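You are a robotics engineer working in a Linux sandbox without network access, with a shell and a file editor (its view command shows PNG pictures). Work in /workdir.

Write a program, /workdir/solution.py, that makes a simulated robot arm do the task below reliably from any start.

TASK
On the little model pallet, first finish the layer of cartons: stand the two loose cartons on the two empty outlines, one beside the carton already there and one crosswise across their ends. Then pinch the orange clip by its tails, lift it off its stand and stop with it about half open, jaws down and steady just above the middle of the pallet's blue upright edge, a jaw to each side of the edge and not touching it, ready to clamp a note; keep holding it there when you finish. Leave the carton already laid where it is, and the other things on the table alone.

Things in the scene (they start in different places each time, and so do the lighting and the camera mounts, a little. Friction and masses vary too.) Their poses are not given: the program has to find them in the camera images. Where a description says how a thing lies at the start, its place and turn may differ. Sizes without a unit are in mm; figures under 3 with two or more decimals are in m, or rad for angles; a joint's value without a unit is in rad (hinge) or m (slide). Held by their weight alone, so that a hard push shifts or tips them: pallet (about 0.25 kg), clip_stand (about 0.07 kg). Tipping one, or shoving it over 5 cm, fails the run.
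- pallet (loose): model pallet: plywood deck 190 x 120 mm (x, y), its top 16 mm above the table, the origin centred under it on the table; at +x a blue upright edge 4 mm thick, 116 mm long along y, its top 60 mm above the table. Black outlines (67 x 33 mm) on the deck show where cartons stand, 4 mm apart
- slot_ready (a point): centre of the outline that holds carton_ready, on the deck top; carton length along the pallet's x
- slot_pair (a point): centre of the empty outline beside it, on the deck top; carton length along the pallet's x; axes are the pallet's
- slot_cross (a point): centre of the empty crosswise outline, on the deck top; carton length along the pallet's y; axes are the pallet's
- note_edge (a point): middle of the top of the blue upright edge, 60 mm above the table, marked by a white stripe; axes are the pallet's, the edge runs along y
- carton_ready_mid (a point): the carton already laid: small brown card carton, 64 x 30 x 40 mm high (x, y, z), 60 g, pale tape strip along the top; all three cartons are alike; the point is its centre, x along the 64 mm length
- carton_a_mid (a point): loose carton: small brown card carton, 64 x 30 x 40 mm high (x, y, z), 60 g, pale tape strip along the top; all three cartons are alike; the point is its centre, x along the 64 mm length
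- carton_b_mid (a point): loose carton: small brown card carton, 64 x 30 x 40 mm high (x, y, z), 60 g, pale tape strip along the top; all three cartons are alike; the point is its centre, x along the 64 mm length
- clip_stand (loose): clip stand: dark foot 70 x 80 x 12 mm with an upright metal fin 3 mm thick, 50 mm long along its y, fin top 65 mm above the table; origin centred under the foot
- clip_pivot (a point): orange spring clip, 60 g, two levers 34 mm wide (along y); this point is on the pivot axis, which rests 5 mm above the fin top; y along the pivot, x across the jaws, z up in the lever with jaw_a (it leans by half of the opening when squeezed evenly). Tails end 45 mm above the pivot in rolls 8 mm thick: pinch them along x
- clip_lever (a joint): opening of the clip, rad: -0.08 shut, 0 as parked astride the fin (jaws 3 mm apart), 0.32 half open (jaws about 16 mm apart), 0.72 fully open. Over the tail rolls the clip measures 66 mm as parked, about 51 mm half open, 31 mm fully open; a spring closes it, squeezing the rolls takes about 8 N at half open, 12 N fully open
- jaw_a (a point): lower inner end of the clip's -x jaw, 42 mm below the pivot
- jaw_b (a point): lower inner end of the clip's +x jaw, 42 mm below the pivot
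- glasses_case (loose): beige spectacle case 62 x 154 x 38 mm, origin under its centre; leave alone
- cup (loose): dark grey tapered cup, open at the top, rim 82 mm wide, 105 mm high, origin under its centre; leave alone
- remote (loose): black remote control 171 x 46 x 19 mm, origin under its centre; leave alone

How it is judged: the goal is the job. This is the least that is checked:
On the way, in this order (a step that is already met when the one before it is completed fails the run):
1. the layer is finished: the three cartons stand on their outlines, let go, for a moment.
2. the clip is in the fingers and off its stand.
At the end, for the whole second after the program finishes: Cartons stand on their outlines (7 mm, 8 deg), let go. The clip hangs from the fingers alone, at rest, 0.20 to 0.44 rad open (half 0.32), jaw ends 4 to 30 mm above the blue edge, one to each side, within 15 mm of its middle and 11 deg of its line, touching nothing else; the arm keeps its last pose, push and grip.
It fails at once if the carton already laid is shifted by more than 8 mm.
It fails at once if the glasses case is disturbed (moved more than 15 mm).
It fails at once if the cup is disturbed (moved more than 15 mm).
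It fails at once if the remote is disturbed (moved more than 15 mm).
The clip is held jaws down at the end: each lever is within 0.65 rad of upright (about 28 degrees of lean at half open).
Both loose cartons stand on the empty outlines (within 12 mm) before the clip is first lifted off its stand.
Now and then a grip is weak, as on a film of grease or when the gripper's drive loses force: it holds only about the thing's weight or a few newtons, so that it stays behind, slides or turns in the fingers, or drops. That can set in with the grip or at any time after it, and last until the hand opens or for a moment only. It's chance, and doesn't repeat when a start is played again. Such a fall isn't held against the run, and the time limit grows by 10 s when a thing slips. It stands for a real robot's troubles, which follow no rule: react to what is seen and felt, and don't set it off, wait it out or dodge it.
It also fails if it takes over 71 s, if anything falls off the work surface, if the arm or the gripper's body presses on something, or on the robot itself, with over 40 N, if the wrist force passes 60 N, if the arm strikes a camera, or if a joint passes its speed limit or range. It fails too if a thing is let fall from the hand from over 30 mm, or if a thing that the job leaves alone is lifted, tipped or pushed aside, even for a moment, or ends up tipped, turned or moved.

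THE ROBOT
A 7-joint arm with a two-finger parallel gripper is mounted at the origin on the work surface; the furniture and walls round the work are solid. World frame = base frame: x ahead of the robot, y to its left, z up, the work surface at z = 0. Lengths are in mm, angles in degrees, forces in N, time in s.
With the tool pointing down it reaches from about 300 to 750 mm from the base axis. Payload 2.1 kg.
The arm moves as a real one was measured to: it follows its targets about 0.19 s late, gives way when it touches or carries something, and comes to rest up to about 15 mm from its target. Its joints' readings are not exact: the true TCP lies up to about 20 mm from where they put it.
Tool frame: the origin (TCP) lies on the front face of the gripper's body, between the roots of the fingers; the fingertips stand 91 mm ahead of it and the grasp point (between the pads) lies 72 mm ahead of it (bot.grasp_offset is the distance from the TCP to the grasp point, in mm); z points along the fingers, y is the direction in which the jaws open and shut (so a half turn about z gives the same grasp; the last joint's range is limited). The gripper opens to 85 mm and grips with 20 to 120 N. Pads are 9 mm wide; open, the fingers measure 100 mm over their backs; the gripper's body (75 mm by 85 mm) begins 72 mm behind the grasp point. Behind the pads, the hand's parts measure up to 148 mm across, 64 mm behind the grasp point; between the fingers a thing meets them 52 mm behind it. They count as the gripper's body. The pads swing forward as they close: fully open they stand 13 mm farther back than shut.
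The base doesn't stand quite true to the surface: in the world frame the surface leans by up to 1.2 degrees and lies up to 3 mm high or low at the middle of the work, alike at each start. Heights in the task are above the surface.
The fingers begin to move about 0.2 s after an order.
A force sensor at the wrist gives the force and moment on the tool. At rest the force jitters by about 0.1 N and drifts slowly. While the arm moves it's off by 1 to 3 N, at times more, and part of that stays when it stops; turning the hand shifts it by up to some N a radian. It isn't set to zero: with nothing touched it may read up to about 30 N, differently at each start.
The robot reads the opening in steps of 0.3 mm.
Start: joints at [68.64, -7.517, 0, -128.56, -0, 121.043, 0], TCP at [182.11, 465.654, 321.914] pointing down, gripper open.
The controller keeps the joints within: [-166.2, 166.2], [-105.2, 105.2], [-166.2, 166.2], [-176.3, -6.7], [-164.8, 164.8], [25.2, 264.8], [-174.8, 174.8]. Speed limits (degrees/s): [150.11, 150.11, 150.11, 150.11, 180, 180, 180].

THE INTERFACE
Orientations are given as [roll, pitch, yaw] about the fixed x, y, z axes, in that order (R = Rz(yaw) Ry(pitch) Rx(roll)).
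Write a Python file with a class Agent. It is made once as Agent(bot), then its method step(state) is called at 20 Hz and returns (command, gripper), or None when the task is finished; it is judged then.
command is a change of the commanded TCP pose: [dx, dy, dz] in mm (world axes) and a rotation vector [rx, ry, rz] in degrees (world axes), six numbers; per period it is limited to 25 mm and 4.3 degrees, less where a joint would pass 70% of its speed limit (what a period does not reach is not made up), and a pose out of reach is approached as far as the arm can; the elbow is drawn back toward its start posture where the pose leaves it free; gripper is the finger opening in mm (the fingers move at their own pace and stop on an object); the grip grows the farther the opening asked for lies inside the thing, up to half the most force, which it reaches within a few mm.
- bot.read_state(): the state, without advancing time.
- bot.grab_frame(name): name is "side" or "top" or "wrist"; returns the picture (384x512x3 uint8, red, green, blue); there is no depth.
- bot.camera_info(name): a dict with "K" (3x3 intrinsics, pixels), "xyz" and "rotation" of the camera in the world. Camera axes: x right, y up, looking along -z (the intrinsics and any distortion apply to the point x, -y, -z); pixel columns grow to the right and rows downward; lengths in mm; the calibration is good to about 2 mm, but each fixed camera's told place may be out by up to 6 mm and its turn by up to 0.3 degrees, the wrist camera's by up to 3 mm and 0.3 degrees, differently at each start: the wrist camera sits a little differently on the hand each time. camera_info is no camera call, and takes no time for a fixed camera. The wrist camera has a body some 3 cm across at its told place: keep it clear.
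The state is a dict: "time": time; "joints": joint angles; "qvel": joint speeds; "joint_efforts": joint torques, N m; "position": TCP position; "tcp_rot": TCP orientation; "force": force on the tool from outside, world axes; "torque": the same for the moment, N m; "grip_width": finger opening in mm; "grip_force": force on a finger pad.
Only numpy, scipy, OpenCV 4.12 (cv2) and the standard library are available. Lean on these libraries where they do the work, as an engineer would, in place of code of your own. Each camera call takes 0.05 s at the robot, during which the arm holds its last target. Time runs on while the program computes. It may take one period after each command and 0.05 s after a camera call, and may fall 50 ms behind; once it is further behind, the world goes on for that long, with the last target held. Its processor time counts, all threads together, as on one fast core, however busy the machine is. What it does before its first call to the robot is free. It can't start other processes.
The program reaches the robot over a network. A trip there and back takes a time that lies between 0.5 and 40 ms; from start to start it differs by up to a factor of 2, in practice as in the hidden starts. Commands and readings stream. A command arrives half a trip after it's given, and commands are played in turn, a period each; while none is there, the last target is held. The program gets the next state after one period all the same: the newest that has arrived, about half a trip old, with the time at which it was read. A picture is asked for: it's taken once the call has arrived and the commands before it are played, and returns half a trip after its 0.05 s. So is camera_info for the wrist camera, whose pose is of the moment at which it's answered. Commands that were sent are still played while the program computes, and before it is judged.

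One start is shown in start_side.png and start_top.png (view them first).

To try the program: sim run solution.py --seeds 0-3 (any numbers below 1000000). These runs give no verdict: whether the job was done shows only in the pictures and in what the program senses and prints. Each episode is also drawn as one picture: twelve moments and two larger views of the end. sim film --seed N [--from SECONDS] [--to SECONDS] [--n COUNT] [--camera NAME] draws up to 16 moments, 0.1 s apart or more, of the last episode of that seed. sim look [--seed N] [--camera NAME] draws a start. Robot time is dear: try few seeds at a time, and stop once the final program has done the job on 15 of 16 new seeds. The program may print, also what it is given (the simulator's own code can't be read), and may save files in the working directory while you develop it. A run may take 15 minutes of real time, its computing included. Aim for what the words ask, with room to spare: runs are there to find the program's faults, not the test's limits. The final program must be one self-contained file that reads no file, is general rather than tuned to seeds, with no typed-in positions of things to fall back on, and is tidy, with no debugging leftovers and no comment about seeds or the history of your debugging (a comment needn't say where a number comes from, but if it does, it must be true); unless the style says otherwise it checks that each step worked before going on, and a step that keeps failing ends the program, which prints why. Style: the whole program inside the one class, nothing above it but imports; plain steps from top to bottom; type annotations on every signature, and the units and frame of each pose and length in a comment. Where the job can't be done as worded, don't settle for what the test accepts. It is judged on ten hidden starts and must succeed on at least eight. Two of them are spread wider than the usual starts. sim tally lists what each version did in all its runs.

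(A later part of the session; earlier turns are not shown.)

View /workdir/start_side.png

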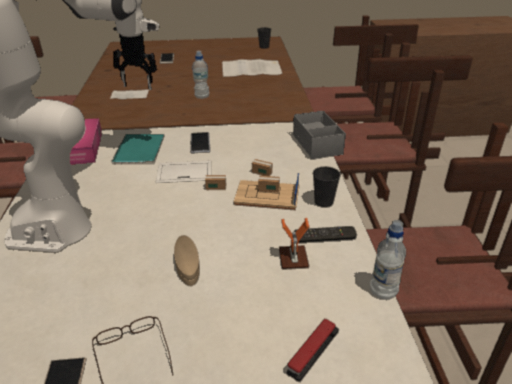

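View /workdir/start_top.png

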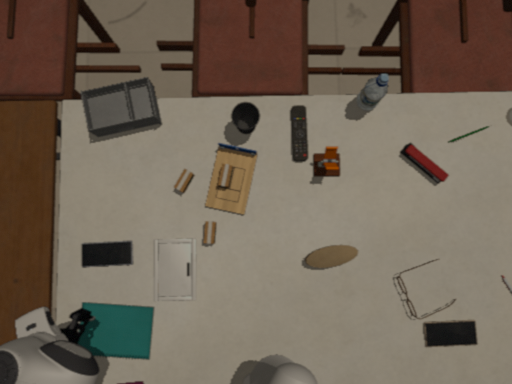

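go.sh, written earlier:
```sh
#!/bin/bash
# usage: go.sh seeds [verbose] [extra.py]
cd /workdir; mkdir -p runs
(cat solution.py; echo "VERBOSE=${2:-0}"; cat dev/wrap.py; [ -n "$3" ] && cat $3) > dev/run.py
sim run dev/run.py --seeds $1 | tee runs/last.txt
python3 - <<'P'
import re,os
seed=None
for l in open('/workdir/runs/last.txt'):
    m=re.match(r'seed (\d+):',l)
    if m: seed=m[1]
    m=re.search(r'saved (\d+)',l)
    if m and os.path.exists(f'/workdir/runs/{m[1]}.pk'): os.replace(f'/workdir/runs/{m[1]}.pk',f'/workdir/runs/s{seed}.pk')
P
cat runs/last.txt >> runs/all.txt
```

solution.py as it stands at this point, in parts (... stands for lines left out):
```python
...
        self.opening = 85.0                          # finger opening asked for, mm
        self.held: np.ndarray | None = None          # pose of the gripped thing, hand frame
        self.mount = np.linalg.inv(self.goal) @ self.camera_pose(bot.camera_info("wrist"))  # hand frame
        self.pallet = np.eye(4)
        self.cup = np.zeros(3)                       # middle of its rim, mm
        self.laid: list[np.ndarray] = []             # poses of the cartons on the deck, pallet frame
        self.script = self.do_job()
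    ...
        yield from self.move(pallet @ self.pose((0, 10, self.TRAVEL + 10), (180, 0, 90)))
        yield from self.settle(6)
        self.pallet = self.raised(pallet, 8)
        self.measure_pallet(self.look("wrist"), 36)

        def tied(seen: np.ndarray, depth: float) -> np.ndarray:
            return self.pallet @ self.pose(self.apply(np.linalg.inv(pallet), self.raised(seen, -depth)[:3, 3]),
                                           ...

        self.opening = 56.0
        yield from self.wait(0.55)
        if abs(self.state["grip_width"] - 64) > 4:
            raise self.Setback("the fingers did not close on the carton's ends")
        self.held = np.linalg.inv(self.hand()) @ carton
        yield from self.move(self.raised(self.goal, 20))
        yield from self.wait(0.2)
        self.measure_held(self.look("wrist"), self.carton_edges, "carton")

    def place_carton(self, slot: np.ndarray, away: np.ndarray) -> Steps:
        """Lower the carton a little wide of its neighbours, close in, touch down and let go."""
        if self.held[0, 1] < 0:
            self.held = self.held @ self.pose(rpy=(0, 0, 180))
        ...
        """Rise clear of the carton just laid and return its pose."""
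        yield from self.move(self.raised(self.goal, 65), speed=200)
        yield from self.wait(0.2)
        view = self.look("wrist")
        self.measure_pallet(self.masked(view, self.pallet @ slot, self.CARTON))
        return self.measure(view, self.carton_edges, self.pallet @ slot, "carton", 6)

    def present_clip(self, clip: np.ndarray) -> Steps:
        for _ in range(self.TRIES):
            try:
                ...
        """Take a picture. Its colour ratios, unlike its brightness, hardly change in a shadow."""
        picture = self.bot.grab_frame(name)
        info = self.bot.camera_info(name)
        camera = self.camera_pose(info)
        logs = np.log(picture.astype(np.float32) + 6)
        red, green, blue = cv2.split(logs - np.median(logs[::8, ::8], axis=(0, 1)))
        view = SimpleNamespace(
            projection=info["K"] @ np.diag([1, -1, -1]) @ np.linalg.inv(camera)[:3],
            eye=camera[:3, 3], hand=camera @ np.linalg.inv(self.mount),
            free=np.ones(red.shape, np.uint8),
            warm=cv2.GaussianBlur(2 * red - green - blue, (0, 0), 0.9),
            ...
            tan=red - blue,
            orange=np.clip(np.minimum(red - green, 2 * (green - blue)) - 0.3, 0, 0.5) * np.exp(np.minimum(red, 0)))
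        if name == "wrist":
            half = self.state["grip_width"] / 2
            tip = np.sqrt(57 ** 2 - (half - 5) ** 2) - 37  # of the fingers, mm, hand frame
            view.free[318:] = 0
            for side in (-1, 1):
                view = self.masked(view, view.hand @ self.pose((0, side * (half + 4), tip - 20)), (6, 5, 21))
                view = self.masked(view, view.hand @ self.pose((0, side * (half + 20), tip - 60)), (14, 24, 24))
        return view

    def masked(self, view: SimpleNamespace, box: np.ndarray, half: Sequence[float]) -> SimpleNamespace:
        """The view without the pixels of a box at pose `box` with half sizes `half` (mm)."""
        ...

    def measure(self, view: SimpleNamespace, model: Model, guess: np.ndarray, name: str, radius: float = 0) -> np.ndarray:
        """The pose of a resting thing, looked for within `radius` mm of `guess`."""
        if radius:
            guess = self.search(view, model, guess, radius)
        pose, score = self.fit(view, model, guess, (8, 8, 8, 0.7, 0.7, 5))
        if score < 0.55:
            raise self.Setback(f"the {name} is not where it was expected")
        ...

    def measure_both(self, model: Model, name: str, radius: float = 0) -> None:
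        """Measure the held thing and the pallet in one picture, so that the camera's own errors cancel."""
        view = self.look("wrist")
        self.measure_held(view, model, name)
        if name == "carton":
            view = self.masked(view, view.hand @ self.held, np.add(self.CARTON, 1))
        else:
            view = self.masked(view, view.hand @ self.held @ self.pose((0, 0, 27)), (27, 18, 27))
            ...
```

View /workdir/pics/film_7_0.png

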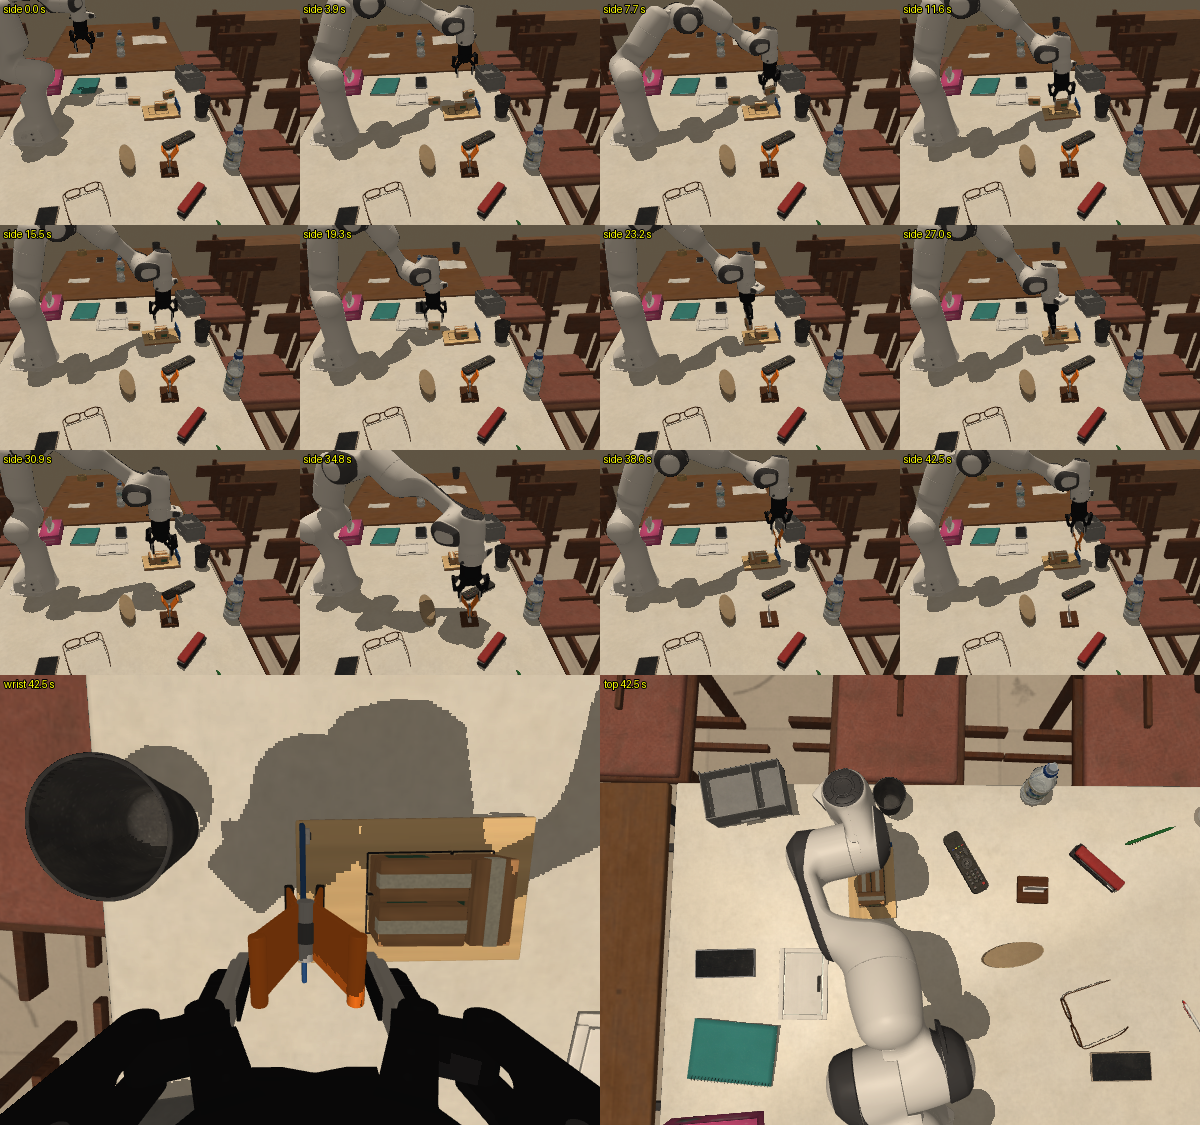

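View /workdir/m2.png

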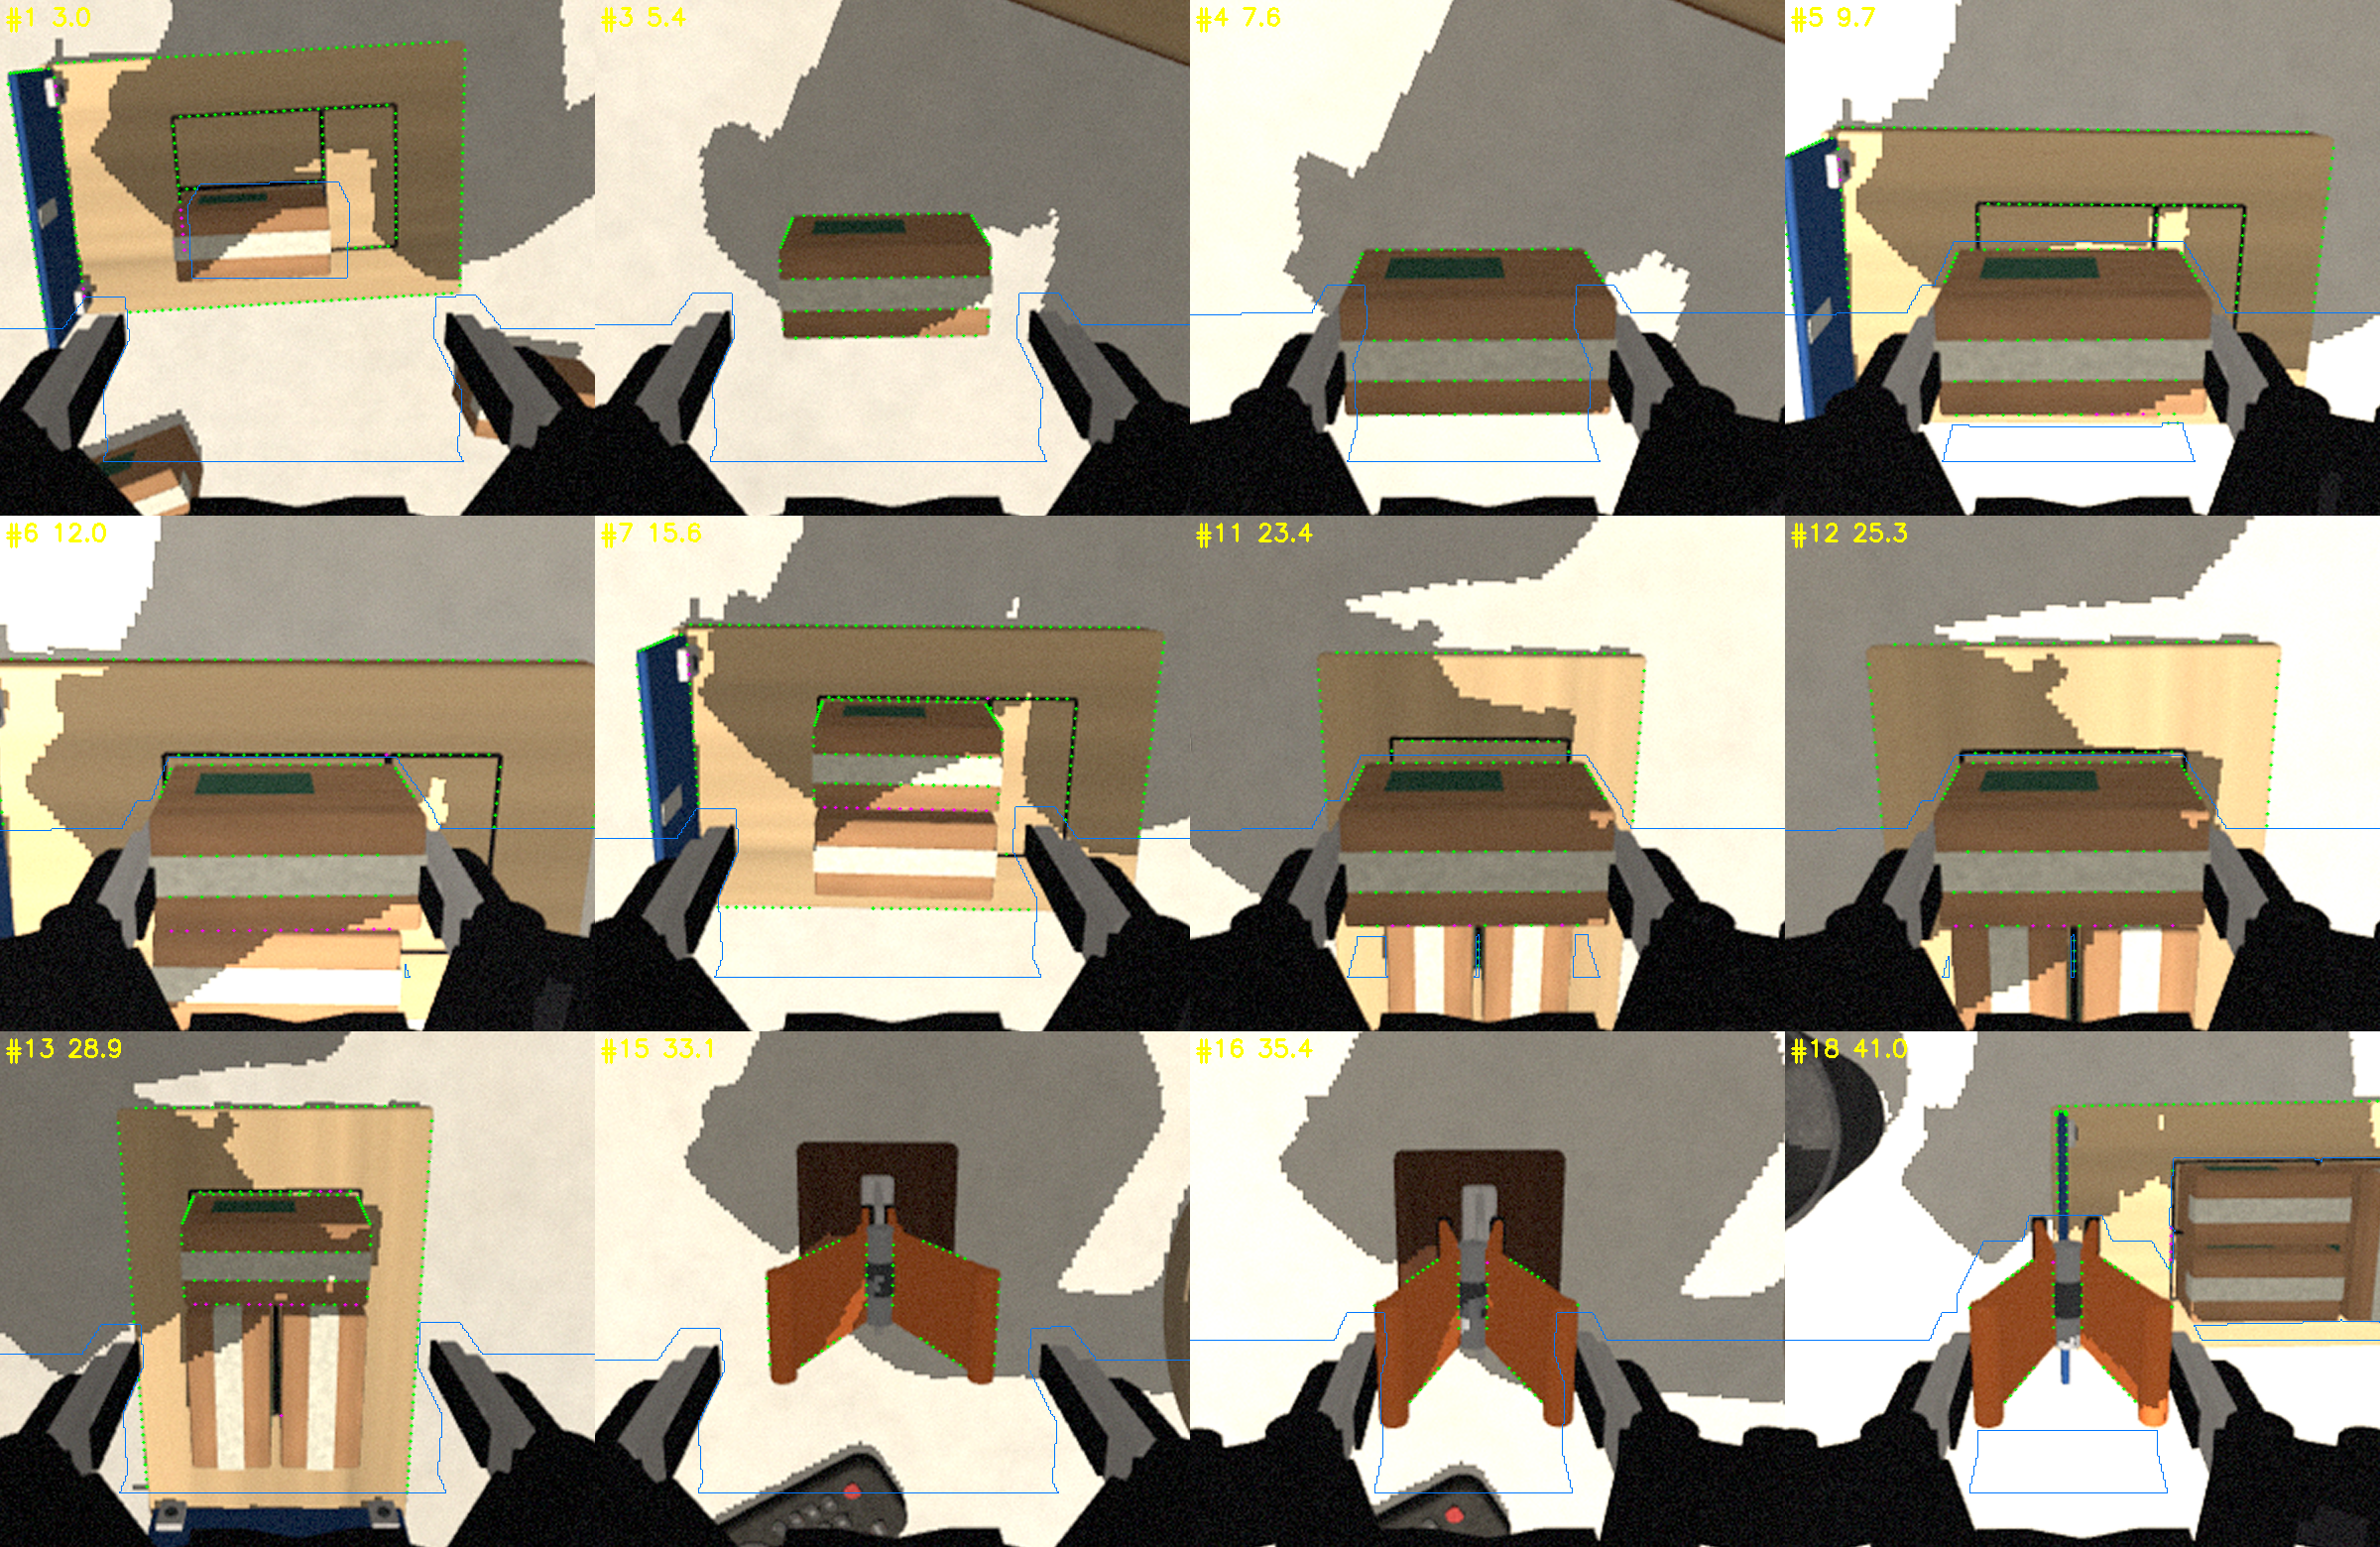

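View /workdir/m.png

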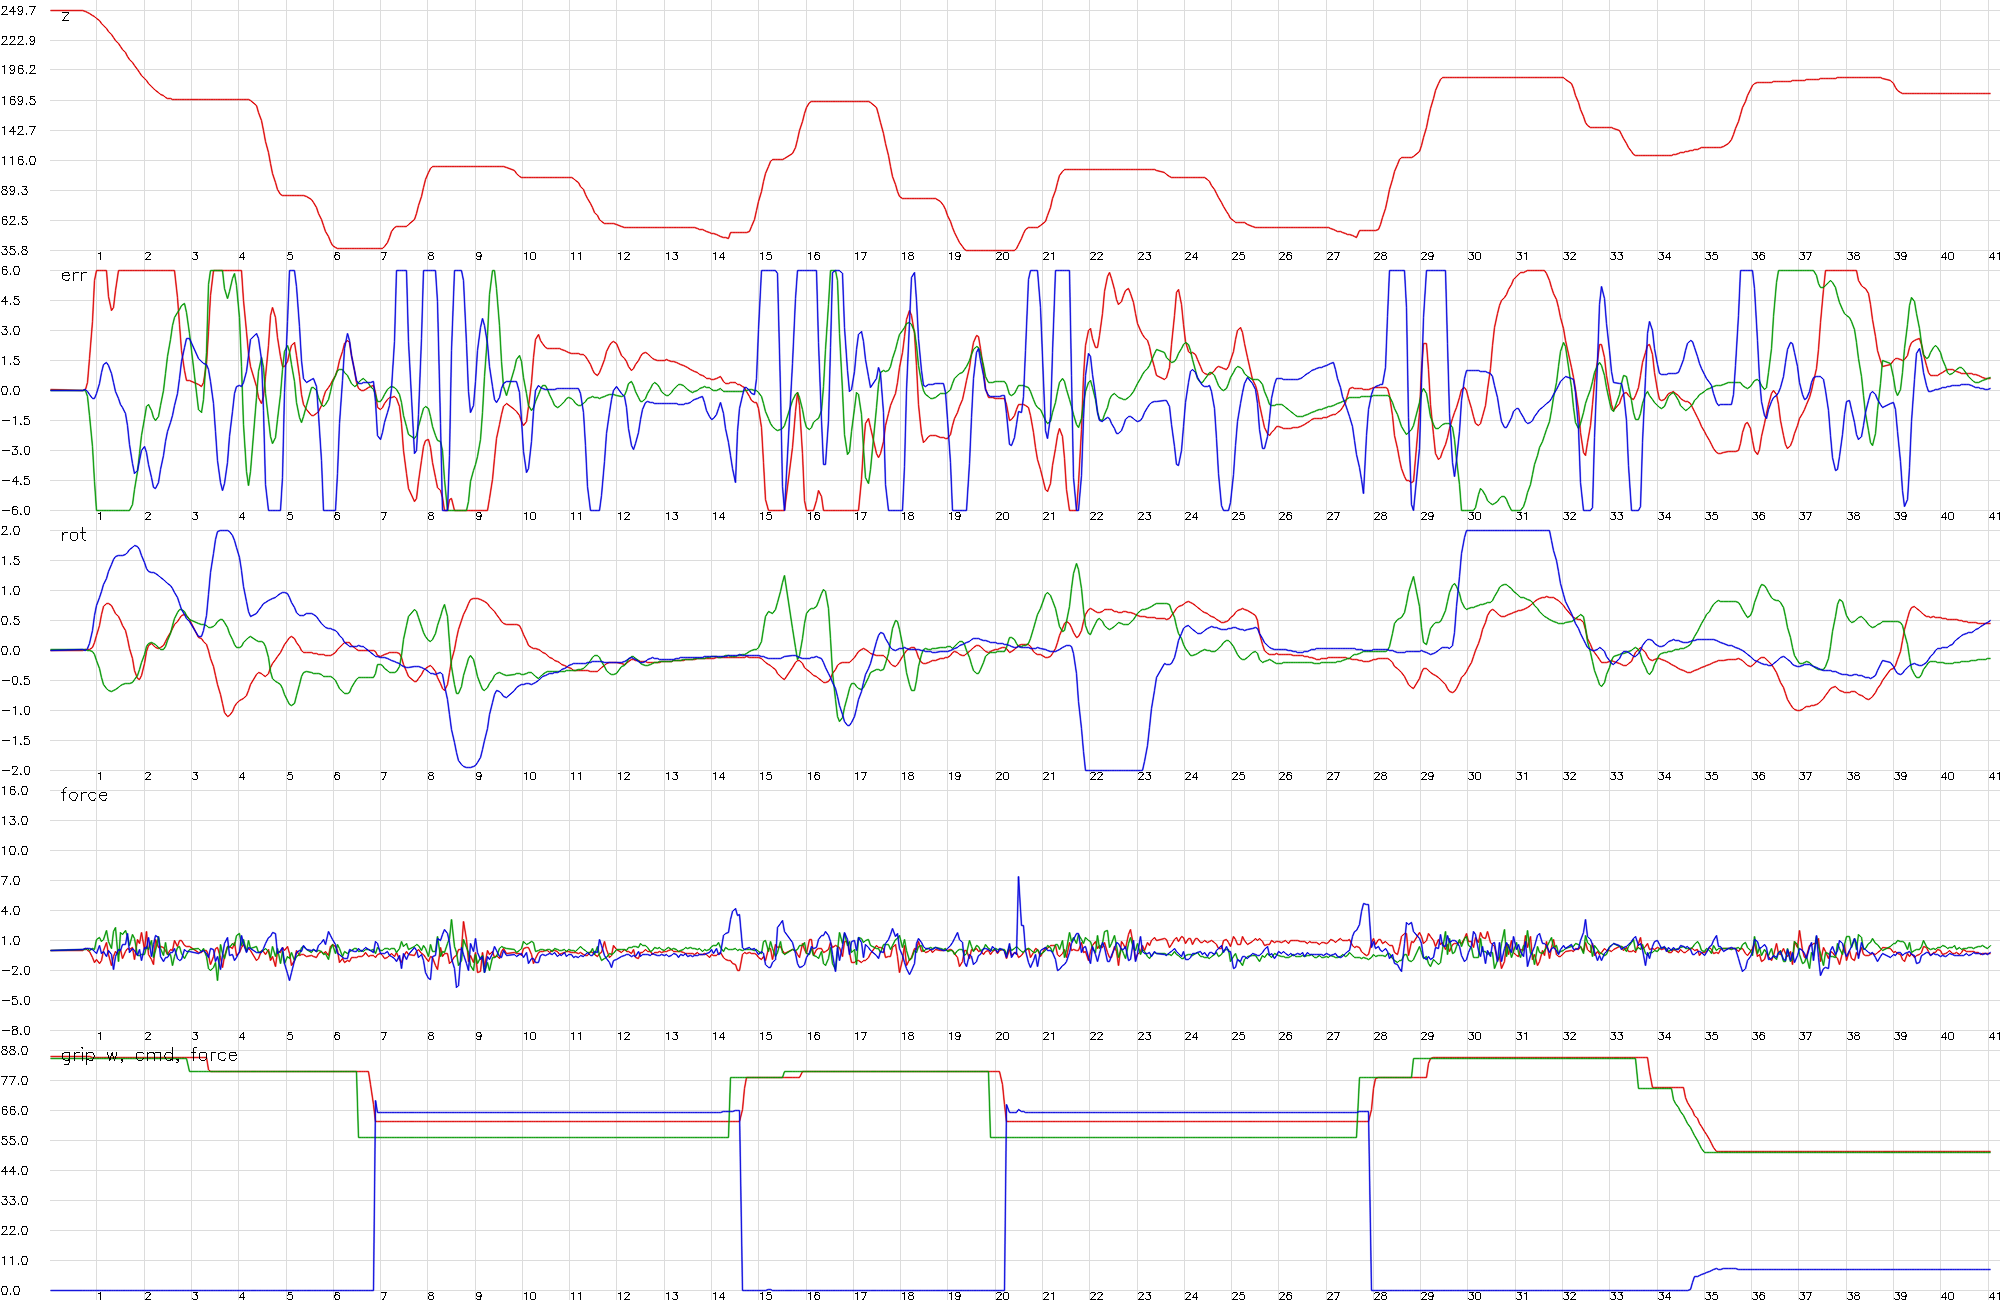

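```bash
cd /workdir; python3 - <<'E'
s=open('/workdir/solution.py').read()
def rep(a,b):
    global s
    assert s.count(a)==1,(a,s.count(a));s=s.replace(a,b)
rep("""        self.pallet = np.eye(4)
""","""        self.camera_slip = 0.0                       # how far the wrist camera sits off that along y, mm
        self.level = np.eye(4)                       # the table's lean
        self.pallet = np.eye(4)
""")
rep("""        camera = self.camera_pose(info)
        logs""","""        camera = self.camera_pose(info)
        hand = camera @ np.linalg.inv(self.mount)
        if name == "wrist":
            camera = hand @ self.pose((0, self.camera_slip, 0)) @ self.mount
        logs""")
rep("hand=camera @ np.linalg.inv(self.mount),","hand=hand,")
rep("""            half = self.state["grip_width"] / 2
            tip = np.sqrt(57 ** 2 - (half - 5) ** 2) - 37  # of the fingers, mm, hand frame
            view.free[318:] = 0
            for side in (-1, 1):
                view = self.masked(view, view.hand @ self.pose((0, side * (half + 4), tip - 20)), (6, 5, 21))
                view = self.masked(view, view.hand @ self.pose((0, side * (half + 20), tip - 60)), (14, 24, 24))
        return view
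""","""            view.free[318:] = 0  # the gripper's body
        return view

    def without_fingers(self, view: SimpleNamespace) -> SimpleNamespace:
        half = self.state["grip_width"] / 2
        tip = np.sqrt(57 ** 2 - (half - 5) ** 2) - 37  # mm, hand frame; the pads swing forward as they close
        for side in (-1, 1):
            view = self.masked(view, view.hand @ self.pose((0, side * (half + 4), tip - 22)), (5, 5, 21))
            view = self.masked(view, view.hand @ self.pose((0, side * (half + 22), tip - 66)), (10, 24, 22))
        return view
""")
rep("""        if radius:
            guess = self.search""","""        view = self.without_fingers(view)
        guess = self.pose(guess[:3, 3]) @ self.level @ self.pose(rpy=(0, 0, self.yaw(guess)))
        if radius:
            guess = self.search""")
rep("(8, 8, 8, 0.7, 0.7, 5)","(8, 8, 8, 0.5, 0.5, 5)")
rep("""        self.measure_pallet(self.look("wrist"), 36)
""","""        view = self.look("wrist")
        for radius in (36, 0):
            self.measure_pallet(view, radius)
            self.level = self.pose(-self.pallet[:3, 3]) @ self.pallet @ self.pose(rpy=(0, 0, -self.yaw(self.pallet)))
""")
rep("""abs(self.state["grip_width"] - 64) > 4""","""abs(self.state["grip_width"] - 63) > 4""")
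rep("""        self.measure_held(self.look("wrist"), self.carton_edges, "carton")
""","""        self.measure_held(self.look("wrist"), self.carton_edges, "carton")
        self.camera_slip -= self.held[1, 3]  # the fingers centre what they hold
        self.held[1, 3] = 0
""")
open('/workdir/solution.py','w').write(s)
E
dev/go.sh 1-6 1
```

```text
seed 1: ran (43.43 s, 0.86 s of it while the program computed)
  peaks (forces smoothed over 0.04 s; joint_speed as a share of its limit): {'wrist_N': 11.89, 'joint_speed': 0.46}
  printed:
      3.4 #1 pallet 0.91 (622.3 -31.4 7.6 | -0.3 -1.0 14.9)
      3.4 #1 pallet 0.94 (622.4 -31.4 7.9 | -0.4 -1.4 14.9)
      5.9 #2 carton 0.91 (664.0 182.7 29.1 | -0.8 0.1 103.1)
      6.9 #3 carton 1.00 (662.9 182.8 30.3 | -0.4 0.4 103.4)
      9.1 #4 carton 1.00 inhand (-0.0 1.7 6.7 | 179.7 0.0 -89.7)
     12.1 #5 carton 0.84 inhand (0.1 -0.1 6.2 | -179.8 0.1 90.1) onpal (5.5 -22.3 92.9 | 0.2 0.3 -0.5)
     12.1 #5 pallet 0.98 (620.0 -34.2 8.3 | -0.8 -2.0 14.9)
     13.7 #6 carton 0.79 inhand (-0.0 -0.1 6.0 | -179.8 0.2 90.1) onpal (0.8 -17.5 44.0 | 0.2 0.3 -0.2)
     13.7 #6 pallet 0.98 (619.6 -33.6 8.1 | -0.6 -2.0 14.8)
     17.3 #7 pallet 0.93 (619.0 -33.8 6.3 | -0.7 -0.9 14.8)
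     17.3 #7 carton 0.80 (626.4 -49.8 41.9 | -1.4 -1.1 14.9) onpal (3.6 -17.9 35.4 | -0.6 -0.2 0.1)
     19.3 #8 carton 0.95 (455.8 221.6 28.0 | -0.2 -1.2 0.8)
     20.3 #9 carton 1.00 (454.4 223.6 29.9 | -0.3 -1.1 1.1)
     22.5 #10 carton 1.00 inhand (1.1 -0.2 6.9 | 180.0 -0.4 90.0)
     25.3 #11 carton 0.87 inhand (1.2 0.0 7.0 | 180.0 -0.5 90.0) onpal (-53.1 -1.8 94.3 | 0.6 -0.6 -89.4)
     25.3 #11 pallet 0.91 (624.6 -34.1 8.9 | -0.4 -1.5 14.8)
     27.2 #12 carton 0.88 inhand (1.0 0.1 6.8 | 179.9 0.1 90.3) onpal (-49.3 0.7 43.0 | -0.3 -0.6 -90.1)
     27.2 #12 pallet 1.00 (624.3 -34.1 8.8 | -0.4 -1.2 14.9)
     29.5 #13 pallet 1.00 (621.9 -35.6 6.6 | -0.5 -0.8 14.9)
     29.5 #13 carton 0.74 (576.7 -46.3 42.5 | 0.9 -0.5 -75.7) onpal (-45.9 0.9 36.6 | 0.1 -0.0 -90.6)
     32.2 #14 clip_e 1.00 (611.4 -282.5 77.8 | -0.1 -0.8 6.6)
     34.3 #15 clip_e 1.00 (610.7 -282.6 78.0 | 0.2 -0.6 6.3)
     37.3 #16 clip_e 0.98 inhand (-0.0 -0.6 48.4 | -178.0 -0.9 90.1)
     39.8 #17 clip_e 0.98 inhand (-0.4 -0.5 48.5 | -178.6 -0.8 90.1) onpal (88.4 -1.6 131.9 | -0.6 -0.4 -0.1)
     39.8 #17 pallet 0.93 (620.9 -36.5 7.6 | -0.9 -1.2 14.7)
     42.0 #18 clip_e 0.98 inhand (-0.3 -0.5 48.6 | -178.6 -0.8 90.2) onpal (89.7 -1.1 116.4 | -0.4 0.5 -0.2)
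     42.0 #18 pallet 0.98 (621.0 -34.6 7.9 | -0.9 -1.3 14.8)
    Done: the layer is finished and the clip is held over the blue edge.
    saved 41426
seed 2: ran (32.88 s, 0.75 s of it while the program computed)
  peaks (forces smoothed over 0.04 s; joint_speed as a share of its limit): {'wrist_N': 13.8, 'joint_speed': 0.47}
  printed:
      3.1 #1 pallet 0.97 (584.6 36.4 7.8 | -0.4 -1.2 6.8)
      3.1 #1 pallet 0.98 (584.7 36.4 8.1 | -0.5 -1.6 6.8)
      4.6 #2 carton 1.00 (448.8 177.8 25.9 | -1.4 -0.9 50.2)
      5.8 #3 carton 1.00 (447.6 179.3 27.3 | -1.1 -0.8 50.4)
      8.1 #4 carton 1.00 inhand (1.2 -1.0 12.3 | -175.2 -0.1 90.1)
    Carton: the fingers lost their hold; trying again.
     10.0 #5 carton 1.00 (447.3 180.1 25.7 | -1.4 -0.9 49.7)
     11.2 #6 carton 1.00 (445.9 181.8 27.2 | -1.2 -0.8 49.9)
     13.4 #7 carton 1.00 inhand (0.8 0.1 6.5 | 179.9 -0.1 90.2)
     15.7 #8 carton 0.84 inhand (0.9 0.1 6.8 | 179.9 0.4 90.4) onpal (3.9 -23.8 93.5 | -0.4 -1.0 0.4)
     15.7 #8 pallet 0.98 (585.0 36.2 7.8 | -0.8 -2.0 6.6)
     17.6 #9 carton 0.77 inhand (0.8 0.0 6.6 | 179.8 0.1 90.3) onpal (2.8 -16.9 42.4 | 0.4 0.7 0.2)
     17.6 #9 pallet 0.98 (584.8 35.7 8.1 | -0.6 -2.2 6.7)
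     21.0 #10 pallet 0.98 (583.8 34.8 6.5 | -0.8 -1.5 6.7)
     21.0 #10 carton 0.82 (588.3 17.8 41.2 | -1.0 -1.7 5.9) onpal (3.4 -17.9 34.3 | -0.3 -0.1 -0.8)
     23.7 #11 carton 1.00 (549.4 303.7 28.0 | -0.9 0.6 106.4)
     24.8 #12 carton 1.00 (547.4 304.3 29.7 | -0.6 0.4 106.6)
     27.1 #13 carton 1.00 inhand (-0.5 0.2 6.0 | -179.7 0.1 -89.9)
    Carton: the fingers lost their hold; trying again.
     29.2 #14 carton 0.32 (558.0 309.3 25.9 | -1.4 0.7 105.5)
    Carton: the carton is not where it was expected; trying again.
     30.1 #15 carton 0.31 (557.1 307.9 26.1 | -1.4 0.7 105.4)
    Carton: the carton is not where it was expected; trying again.
     30.9 #16 carton 0.32 (556.7 307.8 26.8 | -1.4 0.8 105.3)
    Carton: the carton is not where it was expected; trying again.
    Stopped: a carton could not be stood on its outline
    saved 40086
seed 3: ran (63.31 s, 1.1 s of it while the program computed)
  peaks (forces smoothed over 0.04 s; joint_speed as a share of its limit): {'wrist_N': 11.55, 'joint_speed': 0.48}
  printed:
      3.4 #1 pallet 0.92 (572.3 -66.5 7.8 | -0.4 -1.0 2.1)
      3.4 #1 pallet 0.95 (572.4 -66.5 8.2 | -0.6 -1.5 2.1)
      4.8 #2 carton 0.99 (553.4 129.5 28.6 | -0.3 1.1 135.2)
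      6.2 #3 carton 1.00 (551.6 131.5 29.7 | -0.1 1.0 135.4)
      8.4 #4 carton 1.00 inhand (-0.2 -0.5 6.6 | 179.8 0.1 -90.3)
     10.8 #5 carton 0.63 inhand (-0.3 -0.2 6.4 | -179.9 -0.4 89.6) onpal (2.3 -20.0 95.1 | -0.2 0.3 -0.3)
     10.8 #5 pallet 0.99 (572.3 -68.2 8.9 | -0.8 -2.1 2.1)
     12.4 #6 carton 0.61 inhand (-2.5 -0.2 4.3 | 176.9 -2.5 88.5) onpal (2.4 -19.6 44.6 | -3.2 2.6 0.9)
     12.4 #6 pallet 0.98 (571.5 -67.5 8.6 | -0.6 -2.1 2.1)
     15.2 #7 pallet 0.98 (570.4 -68.8 7.0 | -0.9 -1.4 2.2)
     15.2 #7 carton 0.56 (575.7 -82.7 43.9 | -0.8 -1.3 0.1) onpal (5.7 -14.7 36.6 | 0.1 0.2 -2.1)
     18.2 #8 carton 1.00 (684.0 233.4 30.8 | -0.7 0.3 89.2)
     19.4 #9 carton 1.00 (681.7 235.3 31.1 | -0.5 0.3 89.6)
     21.6 #10 carton 1.00 inhand (-1.2 -0.1 5.6 | -179.8 0.6 -89.5)
     24.1 #11 carton 0.65 inhand (-1.3 -0.1 5.3 | 179.8 -0.9 90.4) onpal (-51.9 1.3 94.1 | -0.5 0.4 -90.6)
     24.1 #11 pallet 0.99 (574.4 -68.3 9.8 | -0.6 -1.9 2.3)
     26.8 #12 carton 0.73 inhand (-2.5 -0.5 4.5 | 177.4 -2.4 89.7) onpal (-50.6 1.0 43.0 | -2.7 1.6 -89.8)
     26.8 #12 pallet 1.00 (574.3 -68.0 8.9 | -0.6 -1.3 2.3)
     30.1 #13 pallet 0.99 (572.7 -68.3 7.7 | -0.6 -1.1 2.3)
     30.1 #13 carton 0.64 (528.6 -71.7 44.0 | 1.2 -0.4 -88.6) onpal (-43.5 -2.0 37.2 | 0.1 0.2 -90.9)
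    The carton stands 4 mm off its outline; laying it again.
     31.0 #14 carton 0.63 (529.0 -73.6 44.6 | 1.3 -0.4 -88.8) onpal (-43.2 -3.9 37.7 | 0.2 0.1 -91.1)
     32.1 #15 carton 0.62 (529.6 -72.4 44.2 | 1.2 -0.4 -88.7) onpal (-42.5 -2.7 37.4 | 0.1 0.1 -91.0)
     34.4 #16 carton 0.65 inhand (0.1 0.0 7.6 | 178.9 -0.5 89.7) onpal (-38.7 -3.7 54.5 | -0.5 0.2 -90.9)
     35.4 #17 carton 0.64 inhand (-0.0 -0.1 7.3 | 178.9 -0.9 89.5) onpal (-50.4 1.5 92.2 | -0.4 0.7 -90.4)
     35.4 #17 pallet 1.00 (575.6 -69.3 11.8 | -0.6 -1.9 2.2)
     37.7 #18 carton 0.68 inhand (-2.2 -0.5 5.0 | 176.2 -3.9 88.0) onpal (-52.9 1.5 44.3 | -2.8 3.5 -88.6)
     37.7 #18 pallet 0.97 (574.6 -68.1 9.1 | -0.6 -1.3 2.3)
     40.9 #19 pallet 0.99 (573.1 -67.3 7.3 | -0.5 -1.1 2.1)
     40.9 #19 carton 0.63 (529.1 -72.2 45.5 | 0.9 -0.5 -90.3) onpal (-43.4 -3.6 39.0 | -0.3 -0.0 -92.4)
    The carton stands 6 mm off its outline; laying it again.
     41.9 #20 carton 0.61 (532.0 -74.6 42.4 | 1.4 -0.4 -90.1) onpal (-40.7 -6.0 35.8 | 0.3 0.1 -92.2)
     43.1 #21 carton 0.62 (531.0 -74.1 44.9 | 1.2 -0.5 -90.3) onpal (-41.6 -5.6 38.4 | 0.0 -0.0 -92.4)
     45.3 #22 carton 0.66 inhand (-0.3 -0.0 6.9 | 179.0 -0.8 89.7) onpal (-37.9 -6.2 57.1 | -0.4 0.4 -92.1)
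     46.4 #23 carton 0.69 inhand (-0.3 0.1 6.8 | 179.1 -0.5 89.9) onpal (-50.9 2.6 92.0 | -0.4 0.3 -90.8)
     46.4 #23 pallet 1.00 (575.7 -69.0 11.5 | -0.6 -1.9 2.0)
     48.5 #24 carton 0.69 inhand (-2.4 -0.9 3.8 | 177.3 -0.9 89.6) onpal (-52.9 1.9 45.2 | -2.0 0.6 -90.0)
     48.5 #24 pallet 1.00 (575.1 -68.0 9.2 | -0.6 -1.2 2.1)
     51.7 #25 pallet 1.00 (572.9 -68.5 7.3 | -0.6 -1.0 2.1)
     51.7 #25 carton 0.65 (530.2 -71.5 44.0 | 1.1 -0.4 -88.6) onpal (-42.1 -1.8 37.5 | 0.1 0.2 -90.7)
    The carton stands 5 mm off its outline; laying it again.
     52.6 #26 carton 0.65 (531.8 -72.7 44.1 | 1.2 -0.4 -88.8) onpal (-40.6 -3.1 37.5 | 0.2 0.1 -90.8)
     53.7 #27 carton 0.63 (531.7 -71.8 44.4 | 1.2 -0.4 -88.4) onpal (-40.7 -2.2 37.8 | 0.2 0.2 -90.5)
     56.0 #28 carton 0.65 inhand (0.7 -0.0 7.0 | 178.8 -0.7 89.9) onpal (-36.0 -4.0 56.1 | -0.4 0.4 -90.3)
     57.0 #29 carton 0.62 inhand (0.7 0.1 6.9 | 178.8 -0.3 90.1) onpal (-50.6 0.5 92.3 | -0.4 0.0 -90.3)
     57.0 #29 pallet 1.00 (576.2 -69.1 12.0 | -0.6 -1.9 2.0)
     58.6 #30 carton 0.69 inhand (-2.2 -1.3 2.8 | 176.8 -1.3 89.6) onpal (-54.3 2.9 46.9 | -2.2 0.9 -89.7)
     58.6 #30 pallet 0.95 (575.0 -67.8 9.0 | -0.6 -1.3 2.2)
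     61.9 #31 pallet 1.00 (573.3 -68.4 7.5 | -0.5 -1.1 2.1)
     61.9 #31 carton 0.61 (531.0 -70.9 43.9 | 1.1 -0.4 -88.5) onpal (-41.6 -1.3 37.1 | 0.1 0.1 -90.5)
    The carton stands 6 mm off its outline; laying it again.
    Stopped: a carton could not be stood on its outline
    saved 41605
seed 4: ran (26.81 s, 0.81 s of it while the program computed)
  peaks (forces smoothed over 0.04 s; joint_speed as a share of its limit): {'wrist_N': 13.12, 'joint_speed': 0.3}
  printed:
      2.9 #1 pallet 0.93 (544.8 65.2 6.4 | -0.3 -1.7 -15.1)
      2.9 #1 pallet 0.97 (544.8 65.1 6.5 | -0.5 -2.2 -15.2)
      4.9 #2 carton 0.94 (456.9 229.5 24.7 | -1.7 -0.5 57.4)
      6.1 #3 carton 1.00 (455.4 230.6 26.2 | -1.4 -0.5 57.4)
    Carton: the hand met something; trying again.
      9.9 #4 carton 0.93 (459.5 231.4 24.5 | -1.5 -0.3 57.9)
     11.0 #5 carton 1.00 (458.3 232.3 26.4 | -1.5 -0.6 58.0)
     13.2 #6 carton 1.00 inhand (0.9 -0.3 5.9 | -179.3 0.7 90.6)
     15.8 #7 carton 0.72 inhand (0.8 0.0 5.9 | -179.4 0.8 90.7) onpal (3.6 -23.2 94.5 | 0.0 -0.7 0.2)
     15.8 #7 pallet 0.98 (544.9 64.0 6.5 | -0.2 -2.3 -15.2)
     17.6 #8 carton 0.71 inhand (-0.2 -0.1 5.9 | 177.9 0.7 90.7) onpal (1.9 -19.5 42.5 | -2.9 0.5 0.0)
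     17.6 #8 pallet 0.97 (544.0 64.4 6.3 | -0.1 -2.5 -15.1)
     21.1 #9 pallet 0.97 (543.1 63.0 5.1 | -0.4 -2.0 -15.1)
     21.1 #9 carton 0.53 (541.4 46.0 44.9 | -0.9 -2.1 -16.6) onpal (4.2 -17.1 39.5 | -0.5 -0.1 -1.5)
    Carton: the carton is not where it was expected; trying again.
     24.0 #10 carton 0.07 (468.4 204.6 18.8 | -2.3 -0.1 62.7)
    Carton: the carton is not where it was expected; trying again.
     24.9 #11 carton 0.09 (470.8 250.6 20.3 | -2.2 -0.2 69.4)
    Carton: the carton is not where it was expected; trying again.
    Stopped: a carton could not be stood on its outline
    saved 41641
seed 5: ran (44.27 s, 0.82 s of it while the program computed)
  peaks (forces smoothed over 0.04 s; joint_speed as a share of its limit): {'wrist_N': 9.3, 'joint_speed': 0.47}
  printed:
      3.2 #1 pallet 0.89 (629.9 3.6 6.4 | -0.2 -0.9 6.6)
      3.2 #1 pallet 0.95 (630.0 3.6 6.7 | -0.4 -1.3 6.5)
      5.7 #2 carton 0.98 (660.8 258.3 28.0 | -0.6 0.1 87.4)
      6.9 #3 carton 1.00 (659.4 258.3 28.7 | -0.3 0.0 87.7)
      9.0 #4 carton 1.00 inhand (-0.6 -1.1 4.9 | 179.5 0.1 -89.9)
     12.1 #5 carton 0.74 inhand (-0.7 -0.2 4.7 | -179.8 -0.5 90.0) onpal (5.4 -22.1 93.1 | -0.1 0.8 -0.7)
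     12.1 #5 pallet 0.96 (630.6 1.2 7.0 | -0.7 -2.1 6.5)
     13.7 #6 carton 0.71 inhand (-1.6 0.5 4.5 | 177.8 1.9 91.1) onpal (1.0 -19.3 44.2 | -2.4 -2.0 -1.3)
     13.7 #6 pallet 0.95 (630.3 2.4 6.7 | -0.5 -1.6 6.5)
     16.9 #7 pallet 0.98 (629.1 0.9 5.2 | -0.8 -1.6 6.4)
     16.9 #7 carton 0.80 (632.7 -13.7 40.5 | -1.0 -1.2 7.5) onpal (2.9 -15.4 35.0 | -0.2 0.3 1.1)
     19.8 #8 carton 1.00 (512.0 330.0 27.6 | -0.6 0.2 99.9)
     21.0 #9 carton 1.00 (509.4 330.6 29.4 | -0.5 0.1 100.2)
     23.0 #10 carton 1.00 inhand (-0.7 -0.0 6.0 | 179.7 0.6 -90.0)
     25.7 #11 carton 0.82 inhand (-0.8 -0.1 5.9 | -179.8 -0.8 89.9) onpal (-55.1 1.5 95.5 | -0.4 -0.2 -90.1)
     25.7 #11 pallet 0.99 (631.4 3.2 7.8 | -0.4 -1.8 6.5)
     27.5 #12 carton 0.72 inhand (-0.9 -0.2 5.7 | -179.7 -0.8 89.9) onpal (-49.2 0.5 42.9 | -0.2 -0.2 -90.2)
     27.5 #12 pallet 0.93 (631.2 4.3 7.5 | -0.4 -1.4 6.6)
     30.0 #13 pallet 0.99 (628.6 2.9 5.5 | -0.3 -1.0 6.6)
     30.0 #13 carton 0.69 (581.9 -1.5 40.7 | 0.9 -0.3 -84.3) onpal (-46.2 0.8 36.1 | -0.2 -0.1 -90.8)
     32.5 #14 clip_e 1.00 (496.2 -379.4 75.8 | -0.6 0.8 138.6)
     34.5 #15 clip_e 1.00 (495.0 -380.3 76.2 | -0.9 0.7 138.4)
     37.5 #16 clip_e 0.97 inhand (-1.4 -0.6 48.4 | 178.8 0.8 -89.8)
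     41.0 #17 clip_e 1.00 inhand (-1.4 -0.3 48.9 | 179.5 0.4 -89.8) onpal (89.3 -1.8 131.0 | 0.8 0.8 179.5)
     41.0 #17 pallet 0.94 (631.4 -0.7 6.2 | -0.9 -1.1 6.5)
     42.9 #18 clip_e 1.00 inhand (-1.3 -0.3 48.8 | 179.4 0.4 -89.8) onpal (90.2 -1.4 117.2 | 0.4 -0.1 179.8)
     42.9 #18 pallet 0.97 (631.0 0.7 5.7 | -0.9 -0.7 6.5)
    Done: the layer is finished and the clip is held over the blue edge.
    saved 39117
seed 6: ran (42.83 s, 0.97 s of it while the program computed)
  peaks (forces smoothed over 0.04 s; joint_speed as a share of its limit): {'wrist_N': 11.3, 'joint_speed': 0.35}
  printed:
      3.3 #1 pallet 0.91 (615.2 -22.4 9.6 | -0.5 -1.2 -4.9)
      3.3 #1 pallet 0.95 (615.2 -22.5 10.0 | -0.7 -1.7 -5.0)
      4.9 #2 carton 1.00 (458.9 230.3 28.1 | -0.8 -1.4 13.8)
      6.1 #3 carton 1.00 (456.8 231.1 30.5 | -0.5 -1.3 14.1)
      8.3 #4 carton 1.00 inhand (0.6 -1.4 5.5 | -179.1 -0.2 89.5)
     10.7 #5 carton 0.84 inhand (0.6 -0.0 5.5 | -179.2 -0.1 89.6) onpal (3.0 -22.4 94.1 | -0.4 -0.5 -0.1)
     10.7 #5 pallet 0.99 (616.1 -22.3 10.1 | -0.7 -1.9 -4.9)
     12.6 #6 carton 0.73 inhand (0.4 0.1 5.2 | -179.4 0.3 89.8) onpal (2.7 -16.9 42.8 | 0.3 0.1 -0.2)
     12.6 #6 pallet 0.98 (615.4 -23.4 10.0 | -0.4 -2.1 -5.0)
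     15.4 #7 pallet 0.96 (615.0 -24.5 8.6 | -0.7 -1.4 -5.0)
     15.4 #7 carton 0.82 (616.1 -41.3 43.8 | -1.1 -1.2 -5.0) onpal (3.3 -17.1 34.9 | -0.4 0.1 0.0)
     18.0 #8 carton 1.00 (487.6 376.5 31.5 | -0.1 1.5 147.1)
     19.5 #9 carton 1.00 (484.2 377.7 33.0 | -0.5 1.3 147.2)
     21.9 #10 carton 1.00 inhand (0.0 -0.1 5.4 | 179.5 0.9 -89.7)
     25.2 #11 carton 0.90 inhand (0.1 0.0 5.5 | -179.5 -1.1 90.3) onpal (-54.9 1.4 95.3 | 0.2 0.1 -89.6)
     25.2 #11 pallet 1.00 (618.6 -25.3 11.2 | -0.7 -2.1 -5.1)
     27.4 #12 carton 0.82 inhand (-0.2 0.0 5.0 | -179.6 -0.7 90.4) onpal (-49.6 0.4 43.3 | -0.4 -0.1 -90.2)
     27.4 #12 pallet 1.00 (618.6 -24.4 10.6 | -0.6 -1.4 -5.0)
     29.7 #13 pallet 0.99 (616.4 -25.7 9.0 | -0.6 -1.3 -4.9)
     29.7 #13 carton 0.74 (569.3 -21.0 44.9 | 1.1 -0.6 -95.0) onpal (-46.5 0.2 36.9 | -0.2 0.0 -90.1)
     31.7 #14 clip_e 1.00 (557.1 -186.2 79.7 | -1.9 -0.4 35.9)
     33.7 #15 clip_e 1.00 (556.0 -186.3 79.8 | -2.0 -0.3 36.2)
     36.8 #16 clip_e 1.00 inhand (-1.7 0.8 48.3 | 178.9 -0.4 -90.0)
     39.2 #17 clip_e 1.00 inhand (-1.0 1.1 48.6 | 178.7 -0.7 -90.0) onpal (89.4 -3.7 130.3 | -0.8 -0.2 0.2)
     39.2 #17 pallet 0.99 (615.3 -28.0 9.5 | -0.1 -1.4 -5.1)
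     41.4 #18 clip_e 0.97 inhand (-1.1 1.1 48.6 | 178.8 -0.8 -90.1) onpal (91.1 -0.8 116.8 | -0.5 0.4 -0.2)
     41.4 #18 pallet 0.87 (615.1 -27.6 9.0 | -0.2 -1.3 -5.0)
    Done: the layer is finished and the clip is held over the blue edge.
    saved 39896
seed 1 drawn, picture: /workdir/pics/film_13_1.png
seed 2 drawn, picture: /workdir/pics/film_13_2.png
seed 3 drawn, picture: /workdir/pics/film_13_3.png
seed 4 drawn, picture: /workdir/pics/film_13_4.png
seed 5 drawn, picture: /workdir/pics/film_13_5.png
seed 6 drawn, picture: /workdir/pics/film_13_6.png
6 run
```

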